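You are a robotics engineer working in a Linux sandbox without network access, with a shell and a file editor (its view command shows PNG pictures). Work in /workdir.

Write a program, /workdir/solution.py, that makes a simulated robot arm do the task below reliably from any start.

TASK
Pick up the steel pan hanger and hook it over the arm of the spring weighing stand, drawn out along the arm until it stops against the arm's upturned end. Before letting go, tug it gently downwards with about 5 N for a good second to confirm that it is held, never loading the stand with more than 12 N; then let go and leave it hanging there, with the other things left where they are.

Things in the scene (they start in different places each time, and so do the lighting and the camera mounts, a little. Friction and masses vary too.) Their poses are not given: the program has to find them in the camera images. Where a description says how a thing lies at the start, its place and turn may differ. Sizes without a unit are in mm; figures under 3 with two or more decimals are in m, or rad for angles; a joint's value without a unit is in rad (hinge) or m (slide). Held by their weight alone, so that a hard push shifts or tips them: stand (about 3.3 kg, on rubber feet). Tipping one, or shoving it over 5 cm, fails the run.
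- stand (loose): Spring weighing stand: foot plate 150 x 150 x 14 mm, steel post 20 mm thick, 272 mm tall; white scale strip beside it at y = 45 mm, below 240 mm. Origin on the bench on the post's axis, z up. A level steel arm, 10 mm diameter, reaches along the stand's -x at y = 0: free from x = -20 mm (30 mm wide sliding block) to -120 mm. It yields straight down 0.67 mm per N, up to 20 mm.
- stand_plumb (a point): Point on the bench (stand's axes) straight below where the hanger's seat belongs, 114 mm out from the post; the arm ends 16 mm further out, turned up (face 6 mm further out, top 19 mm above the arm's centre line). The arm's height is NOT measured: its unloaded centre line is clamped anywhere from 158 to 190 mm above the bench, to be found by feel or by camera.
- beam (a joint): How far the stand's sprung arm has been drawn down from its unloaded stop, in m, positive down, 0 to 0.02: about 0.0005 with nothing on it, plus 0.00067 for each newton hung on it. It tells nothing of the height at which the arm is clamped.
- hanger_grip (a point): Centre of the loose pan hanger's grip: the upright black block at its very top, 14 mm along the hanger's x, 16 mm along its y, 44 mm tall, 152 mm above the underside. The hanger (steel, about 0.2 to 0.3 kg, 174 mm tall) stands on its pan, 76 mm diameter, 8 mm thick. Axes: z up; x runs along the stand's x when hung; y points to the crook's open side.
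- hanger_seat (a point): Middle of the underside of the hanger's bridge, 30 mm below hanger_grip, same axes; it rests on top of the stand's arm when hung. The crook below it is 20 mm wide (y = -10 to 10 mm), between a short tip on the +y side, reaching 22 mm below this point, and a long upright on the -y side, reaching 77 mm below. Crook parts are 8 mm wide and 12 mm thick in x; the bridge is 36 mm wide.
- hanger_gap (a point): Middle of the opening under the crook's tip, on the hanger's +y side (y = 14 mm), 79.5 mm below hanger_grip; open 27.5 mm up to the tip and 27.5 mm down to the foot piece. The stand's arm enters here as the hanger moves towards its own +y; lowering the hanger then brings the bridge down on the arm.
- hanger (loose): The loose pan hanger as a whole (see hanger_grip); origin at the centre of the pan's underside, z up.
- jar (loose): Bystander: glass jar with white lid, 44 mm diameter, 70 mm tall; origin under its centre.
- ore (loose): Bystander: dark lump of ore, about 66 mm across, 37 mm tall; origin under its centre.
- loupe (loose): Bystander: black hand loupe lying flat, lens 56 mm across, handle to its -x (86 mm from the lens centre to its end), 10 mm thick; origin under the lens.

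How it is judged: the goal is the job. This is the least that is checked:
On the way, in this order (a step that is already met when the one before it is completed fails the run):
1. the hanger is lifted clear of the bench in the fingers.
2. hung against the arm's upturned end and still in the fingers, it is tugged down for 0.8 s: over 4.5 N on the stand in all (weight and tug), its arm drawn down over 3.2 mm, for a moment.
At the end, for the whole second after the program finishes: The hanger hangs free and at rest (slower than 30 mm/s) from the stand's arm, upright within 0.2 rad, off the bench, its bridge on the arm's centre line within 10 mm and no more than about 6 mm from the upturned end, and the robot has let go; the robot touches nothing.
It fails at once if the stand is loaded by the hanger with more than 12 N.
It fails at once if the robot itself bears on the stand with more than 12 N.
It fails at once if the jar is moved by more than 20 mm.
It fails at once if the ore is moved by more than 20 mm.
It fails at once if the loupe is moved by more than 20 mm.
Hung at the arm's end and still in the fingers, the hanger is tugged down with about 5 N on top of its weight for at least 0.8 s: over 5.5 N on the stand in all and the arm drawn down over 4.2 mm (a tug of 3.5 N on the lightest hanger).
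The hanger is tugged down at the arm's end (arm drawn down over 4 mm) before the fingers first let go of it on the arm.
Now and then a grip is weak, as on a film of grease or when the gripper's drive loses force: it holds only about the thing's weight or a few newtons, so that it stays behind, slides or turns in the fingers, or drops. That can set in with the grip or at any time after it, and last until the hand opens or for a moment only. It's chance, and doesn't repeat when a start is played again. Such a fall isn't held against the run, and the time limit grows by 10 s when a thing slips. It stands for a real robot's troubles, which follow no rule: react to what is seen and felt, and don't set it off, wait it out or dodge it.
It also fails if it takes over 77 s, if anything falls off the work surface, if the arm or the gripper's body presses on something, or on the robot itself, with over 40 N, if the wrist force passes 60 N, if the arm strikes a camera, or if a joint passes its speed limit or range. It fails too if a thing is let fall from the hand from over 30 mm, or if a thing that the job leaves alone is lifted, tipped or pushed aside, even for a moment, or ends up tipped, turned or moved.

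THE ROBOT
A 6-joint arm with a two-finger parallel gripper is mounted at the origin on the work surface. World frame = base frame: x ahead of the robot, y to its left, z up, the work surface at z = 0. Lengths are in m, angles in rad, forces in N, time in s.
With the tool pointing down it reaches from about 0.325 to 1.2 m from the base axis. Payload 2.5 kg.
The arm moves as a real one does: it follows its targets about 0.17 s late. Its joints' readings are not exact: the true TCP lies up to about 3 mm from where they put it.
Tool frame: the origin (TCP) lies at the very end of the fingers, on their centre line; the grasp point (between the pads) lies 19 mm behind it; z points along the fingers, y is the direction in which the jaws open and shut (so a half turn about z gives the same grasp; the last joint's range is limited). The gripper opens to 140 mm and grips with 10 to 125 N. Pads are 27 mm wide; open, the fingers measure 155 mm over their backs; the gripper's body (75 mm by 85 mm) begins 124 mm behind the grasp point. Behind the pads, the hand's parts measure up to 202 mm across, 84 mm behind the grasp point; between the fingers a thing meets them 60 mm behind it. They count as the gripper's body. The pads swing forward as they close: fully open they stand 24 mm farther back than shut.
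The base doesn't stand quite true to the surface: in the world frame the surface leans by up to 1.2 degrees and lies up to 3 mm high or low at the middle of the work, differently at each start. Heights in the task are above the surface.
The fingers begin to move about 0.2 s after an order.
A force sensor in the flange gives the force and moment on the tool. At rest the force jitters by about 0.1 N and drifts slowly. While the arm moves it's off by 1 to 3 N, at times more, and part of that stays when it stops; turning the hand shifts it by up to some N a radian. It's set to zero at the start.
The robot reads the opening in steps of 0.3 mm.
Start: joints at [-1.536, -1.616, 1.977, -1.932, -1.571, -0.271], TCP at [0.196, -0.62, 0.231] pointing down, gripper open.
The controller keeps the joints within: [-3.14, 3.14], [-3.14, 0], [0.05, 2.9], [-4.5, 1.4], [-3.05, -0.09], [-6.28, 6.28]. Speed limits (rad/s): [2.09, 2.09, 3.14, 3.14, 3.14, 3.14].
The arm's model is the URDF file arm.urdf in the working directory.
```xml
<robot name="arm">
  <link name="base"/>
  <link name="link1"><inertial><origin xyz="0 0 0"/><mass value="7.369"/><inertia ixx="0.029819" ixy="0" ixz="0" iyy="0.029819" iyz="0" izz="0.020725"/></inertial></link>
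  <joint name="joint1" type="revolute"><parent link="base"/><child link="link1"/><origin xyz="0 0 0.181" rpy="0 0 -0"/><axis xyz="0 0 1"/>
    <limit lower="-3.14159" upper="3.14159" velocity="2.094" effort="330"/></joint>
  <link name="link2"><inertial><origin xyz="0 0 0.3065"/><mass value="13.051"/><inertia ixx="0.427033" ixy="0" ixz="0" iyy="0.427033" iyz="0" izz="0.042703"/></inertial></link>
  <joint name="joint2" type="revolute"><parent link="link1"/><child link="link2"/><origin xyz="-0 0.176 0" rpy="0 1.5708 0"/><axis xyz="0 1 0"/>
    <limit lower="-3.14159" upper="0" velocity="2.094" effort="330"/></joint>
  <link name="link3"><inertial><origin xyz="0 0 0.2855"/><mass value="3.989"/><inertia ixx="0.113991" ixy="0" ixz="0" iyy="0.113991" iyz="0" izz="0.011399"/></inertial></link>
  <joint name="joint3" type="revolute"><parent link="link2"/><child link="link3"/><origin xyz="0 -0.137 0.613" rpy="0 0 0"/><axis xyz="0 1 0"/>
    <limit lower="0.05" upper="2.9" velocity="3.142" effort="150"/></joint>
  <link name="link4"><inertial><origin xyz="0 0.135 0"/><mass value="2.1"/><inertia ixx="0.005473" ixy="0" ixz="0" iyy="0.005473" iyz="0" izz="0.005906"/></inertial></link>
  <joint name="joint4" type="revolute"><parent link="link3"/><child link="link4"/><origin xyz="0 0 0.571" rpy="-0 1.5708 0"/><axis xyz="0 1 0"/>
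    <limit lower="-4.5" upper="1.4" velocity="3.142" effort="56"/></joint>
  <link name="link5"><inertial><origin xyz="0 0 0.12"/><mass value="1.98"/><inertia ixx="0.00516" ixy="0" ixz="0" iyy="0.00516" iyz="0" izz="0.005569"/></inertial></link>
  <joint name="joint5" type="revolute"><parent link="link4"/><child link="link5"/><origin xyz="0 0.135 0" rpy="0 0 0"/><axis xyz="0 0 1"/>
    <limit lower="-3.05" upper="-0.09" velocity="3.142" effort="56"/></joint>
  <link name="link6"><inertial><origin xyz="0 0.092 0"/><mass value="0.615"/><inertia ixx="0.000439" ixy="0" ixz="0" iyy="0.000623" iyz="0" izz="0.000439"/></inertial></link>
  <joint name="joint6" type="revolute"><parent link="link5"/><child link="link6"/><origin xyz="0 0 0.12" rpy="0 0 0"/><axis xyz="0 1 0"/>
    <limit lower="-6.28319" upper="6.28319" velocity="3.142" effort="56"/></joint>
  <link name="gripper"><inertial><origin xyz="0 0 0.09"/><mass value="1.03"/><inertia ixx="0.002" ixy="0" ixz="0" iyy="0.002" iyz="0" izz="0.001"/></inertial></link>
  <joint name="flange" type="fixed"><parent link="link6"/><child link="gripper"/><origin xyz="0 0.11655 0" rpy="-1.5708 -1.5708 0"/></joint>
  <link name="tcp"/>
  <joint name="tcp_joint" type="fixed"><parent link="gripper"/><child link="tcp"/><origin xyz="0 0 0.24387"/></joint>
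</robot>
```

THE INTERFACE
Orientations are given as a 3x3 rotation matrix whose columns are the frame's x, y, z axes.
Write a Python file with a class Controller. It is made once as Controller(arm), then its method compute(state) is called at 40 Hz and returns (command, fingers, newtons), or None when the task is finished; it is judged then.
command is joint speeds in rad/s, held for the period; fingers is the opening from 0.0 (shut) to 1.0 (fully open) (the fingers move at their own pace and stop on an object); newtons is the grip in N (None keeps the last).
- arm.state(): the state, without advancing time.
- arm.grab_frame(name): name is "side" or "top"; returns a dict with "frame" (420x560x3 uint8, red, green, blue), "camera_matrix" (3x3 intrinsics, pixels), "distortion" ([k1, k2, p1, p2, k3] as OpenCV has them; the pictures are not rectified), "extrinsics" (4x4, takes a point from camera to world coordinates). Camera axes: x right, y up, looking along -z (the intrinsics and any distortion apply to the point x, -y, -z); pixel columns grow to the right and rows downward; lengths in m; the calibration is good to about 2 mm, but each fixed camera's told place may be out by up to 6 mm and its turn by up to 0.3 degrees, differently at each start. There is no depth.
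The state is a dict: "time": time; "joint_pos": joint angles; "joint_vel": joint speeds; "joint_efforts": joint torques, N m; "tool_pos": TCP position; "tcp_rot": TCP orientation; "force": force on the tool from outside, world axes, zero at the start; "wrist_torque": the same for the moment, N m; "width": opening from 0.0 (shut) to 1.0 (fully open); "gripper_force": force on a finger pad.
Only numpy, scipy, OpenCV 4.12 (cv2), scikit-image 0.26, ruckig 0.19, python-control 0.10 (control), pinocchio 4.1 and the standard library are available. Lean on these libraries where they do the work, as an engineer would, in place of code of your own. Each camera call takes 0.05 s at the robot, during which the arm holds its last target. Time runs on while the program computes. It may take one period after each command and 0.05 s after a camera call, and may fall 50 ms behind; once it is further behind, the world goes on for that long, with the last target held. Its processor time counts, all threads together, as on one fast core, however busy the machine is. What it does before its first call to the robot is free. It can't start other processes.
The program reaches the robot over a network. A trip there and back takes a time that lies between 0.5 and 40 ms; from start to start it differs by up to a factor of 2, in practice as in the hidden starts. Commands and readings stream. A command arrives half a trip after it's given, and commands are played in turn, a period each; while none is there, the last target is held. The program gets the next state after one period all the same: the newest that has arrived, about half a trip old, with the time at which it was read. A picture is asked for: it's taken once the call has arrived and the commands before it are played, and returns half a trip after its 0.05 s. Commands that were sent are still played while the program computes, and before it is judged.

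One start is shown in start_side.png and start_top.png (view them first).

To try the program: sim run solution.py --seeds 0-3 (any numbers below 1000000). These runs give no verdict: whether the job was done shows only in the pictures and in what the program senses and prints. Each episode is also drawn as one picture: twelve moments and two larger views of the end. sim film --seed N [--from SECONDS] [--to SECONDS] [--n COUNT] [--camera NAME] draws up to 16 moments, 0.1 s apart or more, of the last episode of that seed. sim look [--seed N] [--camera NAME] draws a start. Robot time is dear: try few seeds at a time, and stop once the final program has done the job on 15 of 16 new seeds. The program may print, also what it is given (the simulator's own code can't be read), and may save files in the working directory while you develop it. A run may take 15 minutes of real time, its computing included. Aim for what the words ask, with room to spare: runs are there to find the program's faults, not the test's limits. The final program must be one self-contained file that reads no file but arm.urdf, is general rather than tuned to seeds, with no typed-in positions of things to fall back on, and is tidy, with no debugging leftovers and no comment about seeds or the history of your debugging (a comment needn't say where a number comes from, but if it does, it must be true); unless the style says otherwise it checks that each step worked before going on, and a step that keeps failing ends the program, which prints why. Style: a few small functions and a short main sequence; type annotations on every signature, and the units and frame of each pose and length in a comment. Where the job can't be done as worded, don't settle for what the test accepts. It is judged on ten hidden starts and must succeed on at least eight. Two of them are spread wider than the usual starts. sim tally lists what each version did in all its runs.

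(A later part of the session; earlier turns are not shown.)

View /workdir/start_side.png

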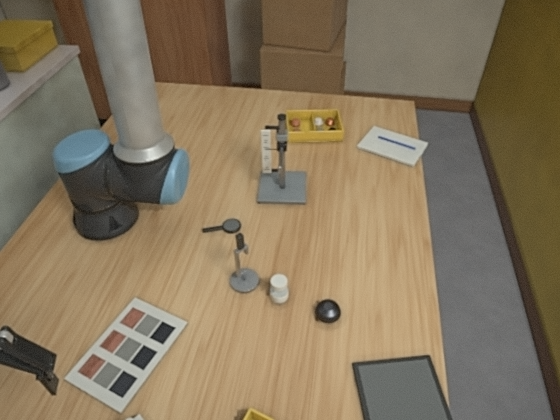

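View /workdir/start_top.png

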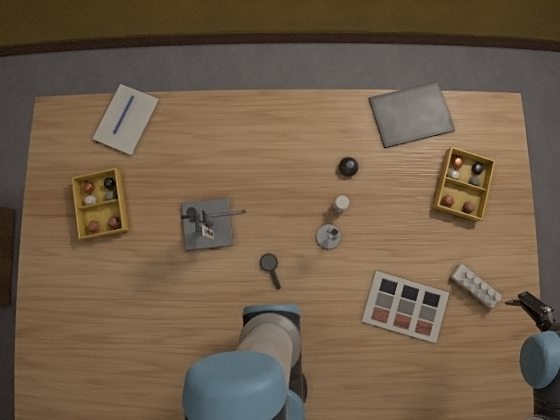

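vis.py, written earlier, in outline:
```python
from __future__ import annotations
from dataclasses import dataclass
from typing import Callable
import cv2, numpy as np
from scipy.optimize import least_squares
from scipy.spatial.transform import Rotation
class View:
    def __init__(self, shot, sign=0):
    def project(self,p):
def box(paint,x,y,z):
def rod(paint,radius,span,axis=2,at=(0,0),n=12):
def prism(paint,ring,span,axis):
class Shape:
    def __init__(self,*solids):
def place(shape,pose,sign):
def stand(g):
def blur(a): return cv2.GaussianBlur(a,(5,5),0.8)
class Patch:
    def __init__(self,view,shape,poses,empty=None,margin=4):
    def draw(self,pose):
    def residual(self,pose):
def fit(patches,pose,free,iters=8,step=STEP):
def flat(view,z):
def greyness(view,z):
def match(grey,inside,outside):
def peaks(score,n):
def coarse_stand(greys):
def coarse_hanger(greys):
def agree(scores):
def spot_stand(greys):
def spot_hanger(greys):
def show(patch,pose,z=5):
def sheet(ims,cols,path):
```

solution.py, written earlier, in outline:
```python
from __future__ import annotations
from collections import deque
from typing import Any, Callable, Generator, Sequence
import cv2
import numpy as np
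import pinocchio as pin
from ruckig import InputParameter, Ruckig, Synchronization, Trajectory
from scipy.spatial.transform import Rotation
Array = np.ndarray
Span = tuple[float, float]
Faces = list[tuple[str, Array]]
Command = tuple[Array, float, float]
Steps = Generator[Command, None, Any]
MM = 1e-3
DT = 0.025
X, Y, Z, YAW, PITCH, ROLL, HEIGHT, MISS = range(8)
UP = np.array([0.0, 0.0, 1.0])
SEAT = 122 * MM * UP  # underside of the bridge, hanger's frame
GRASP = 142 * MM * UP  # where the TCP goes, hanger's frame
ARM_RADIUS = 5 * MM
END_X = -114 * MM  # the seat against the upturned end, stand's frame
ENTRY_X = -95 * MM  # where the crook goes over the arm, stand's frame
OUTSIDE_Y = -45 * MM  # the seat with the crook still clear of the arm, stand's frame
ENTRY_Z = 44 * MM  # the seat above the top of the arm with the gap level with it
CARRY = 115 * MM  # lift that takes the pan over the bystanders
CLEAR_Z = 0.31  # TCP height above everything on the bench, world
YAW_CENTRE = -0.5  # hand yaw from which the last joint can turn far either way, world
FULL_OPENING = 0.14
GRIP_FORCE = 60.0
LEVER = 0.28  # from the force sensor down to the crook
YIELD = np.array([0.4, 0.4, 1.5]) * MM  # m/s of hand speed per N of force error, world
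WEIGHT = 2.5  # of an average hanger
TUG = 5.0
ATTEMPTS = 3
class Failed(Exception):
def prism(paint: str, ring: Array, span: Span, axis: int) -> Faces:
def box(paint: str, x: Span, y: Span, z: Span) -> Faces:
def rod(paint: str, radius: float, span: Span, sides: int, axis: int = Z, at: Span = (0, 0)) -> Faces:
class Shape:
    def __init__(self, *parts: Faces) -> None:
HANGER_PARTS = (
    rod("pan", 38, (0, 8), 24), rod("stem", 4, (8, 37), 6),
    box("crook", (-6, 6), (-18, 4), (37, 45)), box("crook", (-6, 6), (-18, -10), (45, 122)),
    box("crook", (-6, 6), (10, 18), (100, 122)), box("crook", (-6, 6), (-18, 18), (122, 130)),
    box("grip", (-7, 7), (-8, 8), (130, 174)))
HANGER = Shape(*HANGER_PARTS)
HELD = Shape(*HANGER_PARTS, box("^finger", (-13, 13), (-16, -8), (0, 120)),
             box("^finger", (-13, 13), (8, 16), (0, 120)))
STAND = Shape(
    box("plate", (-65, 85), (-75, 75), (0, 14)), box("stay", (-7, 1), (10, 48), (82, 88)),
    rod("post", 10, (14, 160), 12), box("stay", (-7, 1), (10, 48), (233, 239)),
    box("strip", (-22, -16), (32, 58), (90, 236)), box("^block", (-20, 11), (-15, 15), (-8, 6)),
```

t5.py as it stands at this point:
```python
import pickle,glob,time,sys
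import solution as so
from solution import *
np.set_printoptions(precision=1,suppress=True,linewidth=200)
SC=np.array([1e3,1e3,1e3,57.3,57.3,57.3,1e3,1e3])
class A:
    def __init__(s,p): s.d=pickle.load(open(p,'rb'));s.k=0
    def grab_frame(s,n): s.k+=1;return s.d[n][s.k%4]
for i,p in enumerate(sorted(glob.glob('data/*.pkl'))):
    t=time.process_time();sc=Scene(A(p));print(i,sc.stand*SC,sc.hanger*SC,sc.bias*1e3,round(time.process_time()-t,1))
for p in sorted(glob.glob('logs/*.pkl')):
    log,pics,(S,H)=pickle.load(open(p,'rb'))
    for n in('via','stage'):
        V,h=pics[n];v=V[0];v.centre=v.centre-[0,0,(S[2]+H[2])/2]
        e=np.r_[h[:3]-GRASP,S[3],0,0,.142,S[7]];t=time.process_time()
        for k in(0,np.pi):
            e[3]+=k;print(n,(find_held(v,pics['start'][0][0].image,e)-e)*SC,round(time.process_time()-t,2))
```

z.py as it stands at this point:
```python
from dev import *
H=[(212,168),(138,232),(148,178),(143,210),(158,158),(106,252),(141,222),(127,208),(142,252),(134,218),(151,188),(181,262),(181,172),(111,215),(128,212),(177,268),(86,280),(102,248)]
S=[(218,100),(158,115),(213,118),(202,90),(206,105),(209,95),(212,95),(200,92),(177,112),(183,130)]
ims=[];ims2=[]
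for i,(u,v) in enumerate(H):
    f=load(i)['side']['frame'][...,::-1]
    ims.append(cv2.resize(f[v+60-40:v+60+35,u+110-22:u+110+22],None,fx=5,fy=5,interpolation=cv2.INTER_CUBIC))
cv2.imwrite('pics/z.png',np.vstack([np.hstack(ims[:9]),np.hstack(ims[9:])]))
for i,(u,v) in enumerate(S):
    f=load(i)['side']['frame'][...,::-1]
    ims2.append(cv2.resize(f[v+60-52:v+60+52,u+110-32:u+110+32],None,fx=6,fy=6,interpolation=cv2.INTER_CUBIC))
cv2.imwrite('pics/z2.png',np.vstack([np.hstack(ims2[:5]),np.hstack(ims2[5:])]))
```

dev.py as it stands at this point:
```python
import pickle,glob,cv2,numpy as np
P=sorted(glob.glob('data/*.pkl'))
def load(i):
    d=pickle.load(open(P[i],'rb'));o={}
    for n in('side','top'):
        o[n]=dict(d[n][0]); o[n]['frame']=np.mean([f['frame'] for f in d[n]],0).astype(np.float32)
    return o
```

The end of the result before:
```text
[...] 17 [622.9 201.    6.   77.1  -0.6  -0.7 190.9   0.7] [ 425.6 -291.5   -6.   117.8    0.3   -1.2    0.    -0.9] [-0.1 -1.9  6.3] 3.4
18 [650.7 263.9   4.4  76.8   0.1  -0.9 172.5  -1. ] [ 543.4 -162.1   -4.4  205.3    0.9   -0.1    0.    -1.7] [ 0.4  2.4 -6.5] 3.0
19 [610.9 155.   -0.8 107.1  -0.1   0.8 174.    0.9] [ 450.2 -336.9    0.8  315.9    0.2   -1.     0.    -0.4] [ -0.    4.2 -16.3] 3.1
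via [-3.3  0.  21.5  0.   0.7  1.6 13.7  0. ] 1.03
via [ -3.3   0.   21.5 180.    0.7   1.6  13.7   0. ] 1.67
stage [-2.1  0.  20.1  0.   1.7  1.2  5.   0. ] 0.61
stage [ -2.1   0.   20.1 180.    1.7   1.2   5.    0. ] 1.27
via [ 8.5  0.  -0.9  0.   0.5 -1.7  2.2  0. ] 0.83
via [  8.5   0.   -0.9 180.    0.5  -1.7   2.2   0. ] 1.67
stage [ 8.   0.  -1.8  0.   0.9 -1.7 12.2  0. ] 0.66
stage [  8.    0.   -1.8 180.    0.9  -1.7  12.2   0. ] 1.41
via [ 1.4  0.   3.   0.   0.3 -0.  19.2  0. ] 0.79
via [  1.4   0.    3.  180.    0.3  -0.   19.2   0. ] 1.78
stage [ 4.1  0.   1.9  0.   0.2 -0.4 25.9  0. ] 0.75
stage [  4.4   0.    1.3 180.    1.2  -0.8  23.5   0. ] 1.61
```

```bash
cd /workdir; cat > t6.py <<'E'
import pickle,glob,time,sys
from solution import *
np.set_printoptions(precision=1,suppress=True,linewidth=200)
SC=np.array([1e3,1e3,1e3,57.3,57.3,57.3,1e3,1e3])
def show(patch,pose,z=6):
    crop=patch.view.image[patch.window]
    sh=patch.render(pose); big=cv2.resize(crop,None,fx=8,fy=8,interpolation=cv2.INTER_CUBIC)
    sh=cv2.resize(sh,None,fx=2,fy=2,interpolation=0); b2=big.copy(); b2[cv2.Canny((sh>0).astype(np.uint8)*255,50,100)>0]=(255,0,0)
    return np.hstack([big,b2])[...,::-1].clip(0,255).astype(np.uint8)
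from vis import sheet
def fing(top,t=8,g=31): return Shape(box('a',(-13.5,13.5),(-g-t,-g),(3,top)),box('b',(-13.5,13.5),(g,g+t),(3,top)))
if __name__=='__main__':
  ims=[]
  for p in sorted(glob.glob('logs/*.pkl')):
    log,pics,(S,H)=pickle.load(open(p,'rb'))
    V,h=pics['hover'];v=V[0];v.centre=v.centre-[0,0,(S[2]+H[2])/2]
    e=np.r_[h,0,0,0,S[7]]
    places=[e+np.r_[dx,0,dz,np.zeros(5)]*MM for dx in range(-15,16,3) for dz in range(-21,22,3)]
    pa=Patch(v,fing(25),places[::2],2,pics['start'][0][0].image)
    for t,g in((6,31),(8,31),(10,31),(8,30),(8,32)):
        pa.shape=fing(90,t,g);q=fit([pa],best_of([pa],places),[X,Z],FIT_STEP);print(t,g,(q-e)*SC,misfit([pa],q))
    ims.append(show(pa,q))
  sheet(ims,2,'pics/z.png')
E
OMP_NUM_THREADS=1 python t6.py
cat > t7.py <<'E'
import pickle,glob,time,sys
import solution as so
from solution import *
np.set_printoptions(precision=1,suppress=True,linewidth=250)
class A:
    def __init__(s,p): s.d=pickle.load(open(p,'rb'));s.k=0
    def grab_frame(s,n): s.k+=1;return s.d[n][s.k%4]
P=sorted(glob.glob('data/*.pkl'))
for i in(4,5,16,18,2):
    V=[View(A(P[i]),n,np.zeros(3)) for n in('side','top')]
    h=find_hanger(V,[None,None],[0.]);turns=[changed(h,YAW,a) for a in np.radians(np.arange(0,360,15))]
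    for sig in(.75,.6,.9):
        pas=[Patch(v,HANGER,turns,2) for v in V]
        for pa in pas: pa.seen=blur(pa.view.image[pa.window],sig).reshape(-1,3)[pa.inside]
        fs=[fit(pas,t,[X,Y,Z,PITCH,ROLL,MISS],HANGER_STEP,3) for t in turns]
        for pa in pas:
            c=np.array([misfit([pa],f) for f in fs]);print(i,sig,int(c.min()),(c-c.min()).astype(int))
E
OMP_NUM_THREADS=1 python t7.py
```

View /workdir/pics/z.png

```text
6 31 [5.7 0.  3.3 0.  0.  0.  0.  0. ] 5967.22296183945
8 31 [7.2 0.  6.4 0.  0.  0.  0.  0. ] 6130.407716083306
10 31 [-2.5  0.  13.5  0.   0.   0.   0.   0. ] 6433.369424484266
8 30 [6.9 0.  2.7 0.  0.  0.  0.  0. ] 5802.160393662611
8 32 [-1.6  0.  12.5  0.   0.   0.   0.   0. ] 6441.842259208477
6 31 [5.9 0.  3.6 0.  0.  0.  0.  0. ] 3347.000564631624
8 31 [5.3 0.  4.9 0.  0.  0.  0.  0. ] 3264.9933871489857
10 31 [ 5.8  0.  21.5  0.   0.   0.   0.   0. ] 3473.2684766794364
8 30 [5.7 0.  5.  0.  0.  0.  0.  0. ] 3227.4199011380488
8 32 [5.  0.  5.2 0.  0.  0.  0.  0. ] 3399.5515457121423
6 31 [ 2.9  0.  -2.3  0.   0.   0.   0.   0. ] 2338.6203453533826
8 31 [ 3.3  0.  -0.8  0.   0.   0.   0.   0. ] 2349.0995276888334
10 31 [3.6 0.  0.6 0.  0.  0.  0.  0. ] 2370.893994216819
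8 30 [ 3.2  0.  -1.4  0.   0.   0.   0.   0. ] 2261.2724257207524
8 32 [3.3 0.  0.1 0.  0.  0.  0.  0. ] 2462.179870031262
4 0.75 991 [340 589 166  44  19  52   0  70  23  50  82 123 138 507 160 102 148 210 174 241 244 327 381 381]
4 0.75 800 [ 98 109  71  23   0  13  67  96  61  73 101  72  70  73  46  11   0  13  60  97  85 104 102  75]
4 0.6 1042 [333 563 162  50  27  58   0  58  26  68 110 120 139 483 154 112 157 217 198 237 267 362 405 395]
4 0.6 826 [118 158  99  18   0  21 110 115  91  97 109 109  89  98  73  40  14  33  84 114  89 114 112  96]
4 0.9 956 [356 590 176  40  13  35   0  83  20  40  68 109 154 509 166  96 132 188 166 274 242 314 364 371]
4 0.9 781 [86 89 74 13  3 10 67 82 68 75 80 82 69 68 41  6  0 12 55 76 72 73 88 80]
5 0.75 2533 [1712  417   64  941 1803 2355 2438 2286 2225 2164 1937 2388  932  150    0  879 1417 2011 3094 2522 2444 2569 2547 2417]
5 0.75 725 [ 14  37   0  68 103 160  64   0  43  99 216 178 106 118 155 222 316 452 275  65  44  91 185 271]
5 0.6 2637 [1856  406   59  982 1832 2396 2478 2320 2250 2199 1889 2484  967  157    0  899 1395 2030 3069 2396 2490 2615 2571 2342]
5 0.6 781 [ 14  21   0  92 115 148  57   8  48 144 251 174  86 107 133 233 354 420 332  19  50  88 203 326]
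5 0.9 2486 [1617  384   47  869 1912 2311 2371 2237 2153 2103 1846 2375  874  132    0  818 1348 2010 3009 2342 2387 2508 2487 2311]
5 0.9 697 [  5  42   0  60  99 152  61   7  30 101 205 121  83 123 131 180 313 380 268  47  37  74 154 293]
16 0.75 4335 [1972 1177    0 2710 2858 3107 3082 3018 3023 2671 3561 2916 1623  588   72  616 1730 2670 2520 2758 3121 4195 3873 2730]
16 0.75 663 [ 96  65   6  27  88 125 105 103 142 152  56  25 129 125  32 178 190  29  77  76 108   0  40  25]
16 0.6 4572 [2002 1231    0 2778 2891 3175 3098 3058 3036 2597 3763 2763 1691  578  106  683 1788 2612 2547 2801 3153 4286 4013 2830]
16 0.6 662 [137 102   0  78 119 135 130 108 218 254  77 151 166 185  72 141 219  87 120 103 134  36  55  80]
16 0.9 4101 [1934 1170    0 2645 2900 3192 3091 3070 3038 2552 3313 2900 1708  640   83  689 1721 2732 2518 2766 3050 4115 3812 2676]
16 0.9 638 [154  67   3  31  96  63  88  80 133 218  85  10 106 112  35  85 214  23  93  74 117   0  58  23]
18 0.75 1810 [ 608  396    0  560  846  790  761  762  914  954  842  505  235  384  318  844 1227 1162 1143 1233 1383 1602 1548 1061]
18 0.75 1013 [327 206  97 141 212 336 377 314 282 277 286 245 150  16   0 122 206 338 379 316 275 290 314 358]
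18 0.6 1833 [ 665  409    0  593  919  835  800  815  950 1060  907  565  286  400  331  910 1321 1217 1168 1252 1441 1669 1653 1152]
18 0.6 1073 [346 182  85 149 217 350 392 311 301 255 282 276 143  17   0 119 207 358 379 316 280 252 307 363]
18 0.9 1783 [ 561  415    0  475  795  763  726  738  874  886  801  438  221  400  284  774 1159 1126 1101 1196 1328 1577 1493 1023]
18 0.9 972 [330 190 106 160 226 330 362 303 293 258 263 255 150  22   0 131 196 336 381 301 266 244 306 341]
2 0.75 1719 [1687 1829 1825 2095 1703 1328 1010  771  775 1527 1429 1374 1398 1443 1274 1238  669  240   34    0   31  331  912 1450]
2 0.75 655 [105 103 160 192 183 171  65  30  76 154 192 151 105  72  83 158 181 169  80   0  12  58  52  64]
2 0.6 1786 [1723 1852 1825 2133 1736 1337 1021  760  781 1601 1488 1386 1417 1453 1360 1316  664  269   36    0   22  379  994 1535]
2 0.6 720 [105  63 147 182 185 177  58  28  53 139 164 149 103  88  75 145 198 163  70   4   0  52  53  49]
2 0.9 1689 [1644 1817 1778 1991 1641 1243  982  748  770 1465 1362 1300 1368 1428 1124 1152  576  213   16    0   27  303  846 1374]
2 0.9 622 [ 87  84 137 182 164 168  49  19  53 148 170 166  87  71  85 147 163 151  64   0  19  51  45  57]
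```

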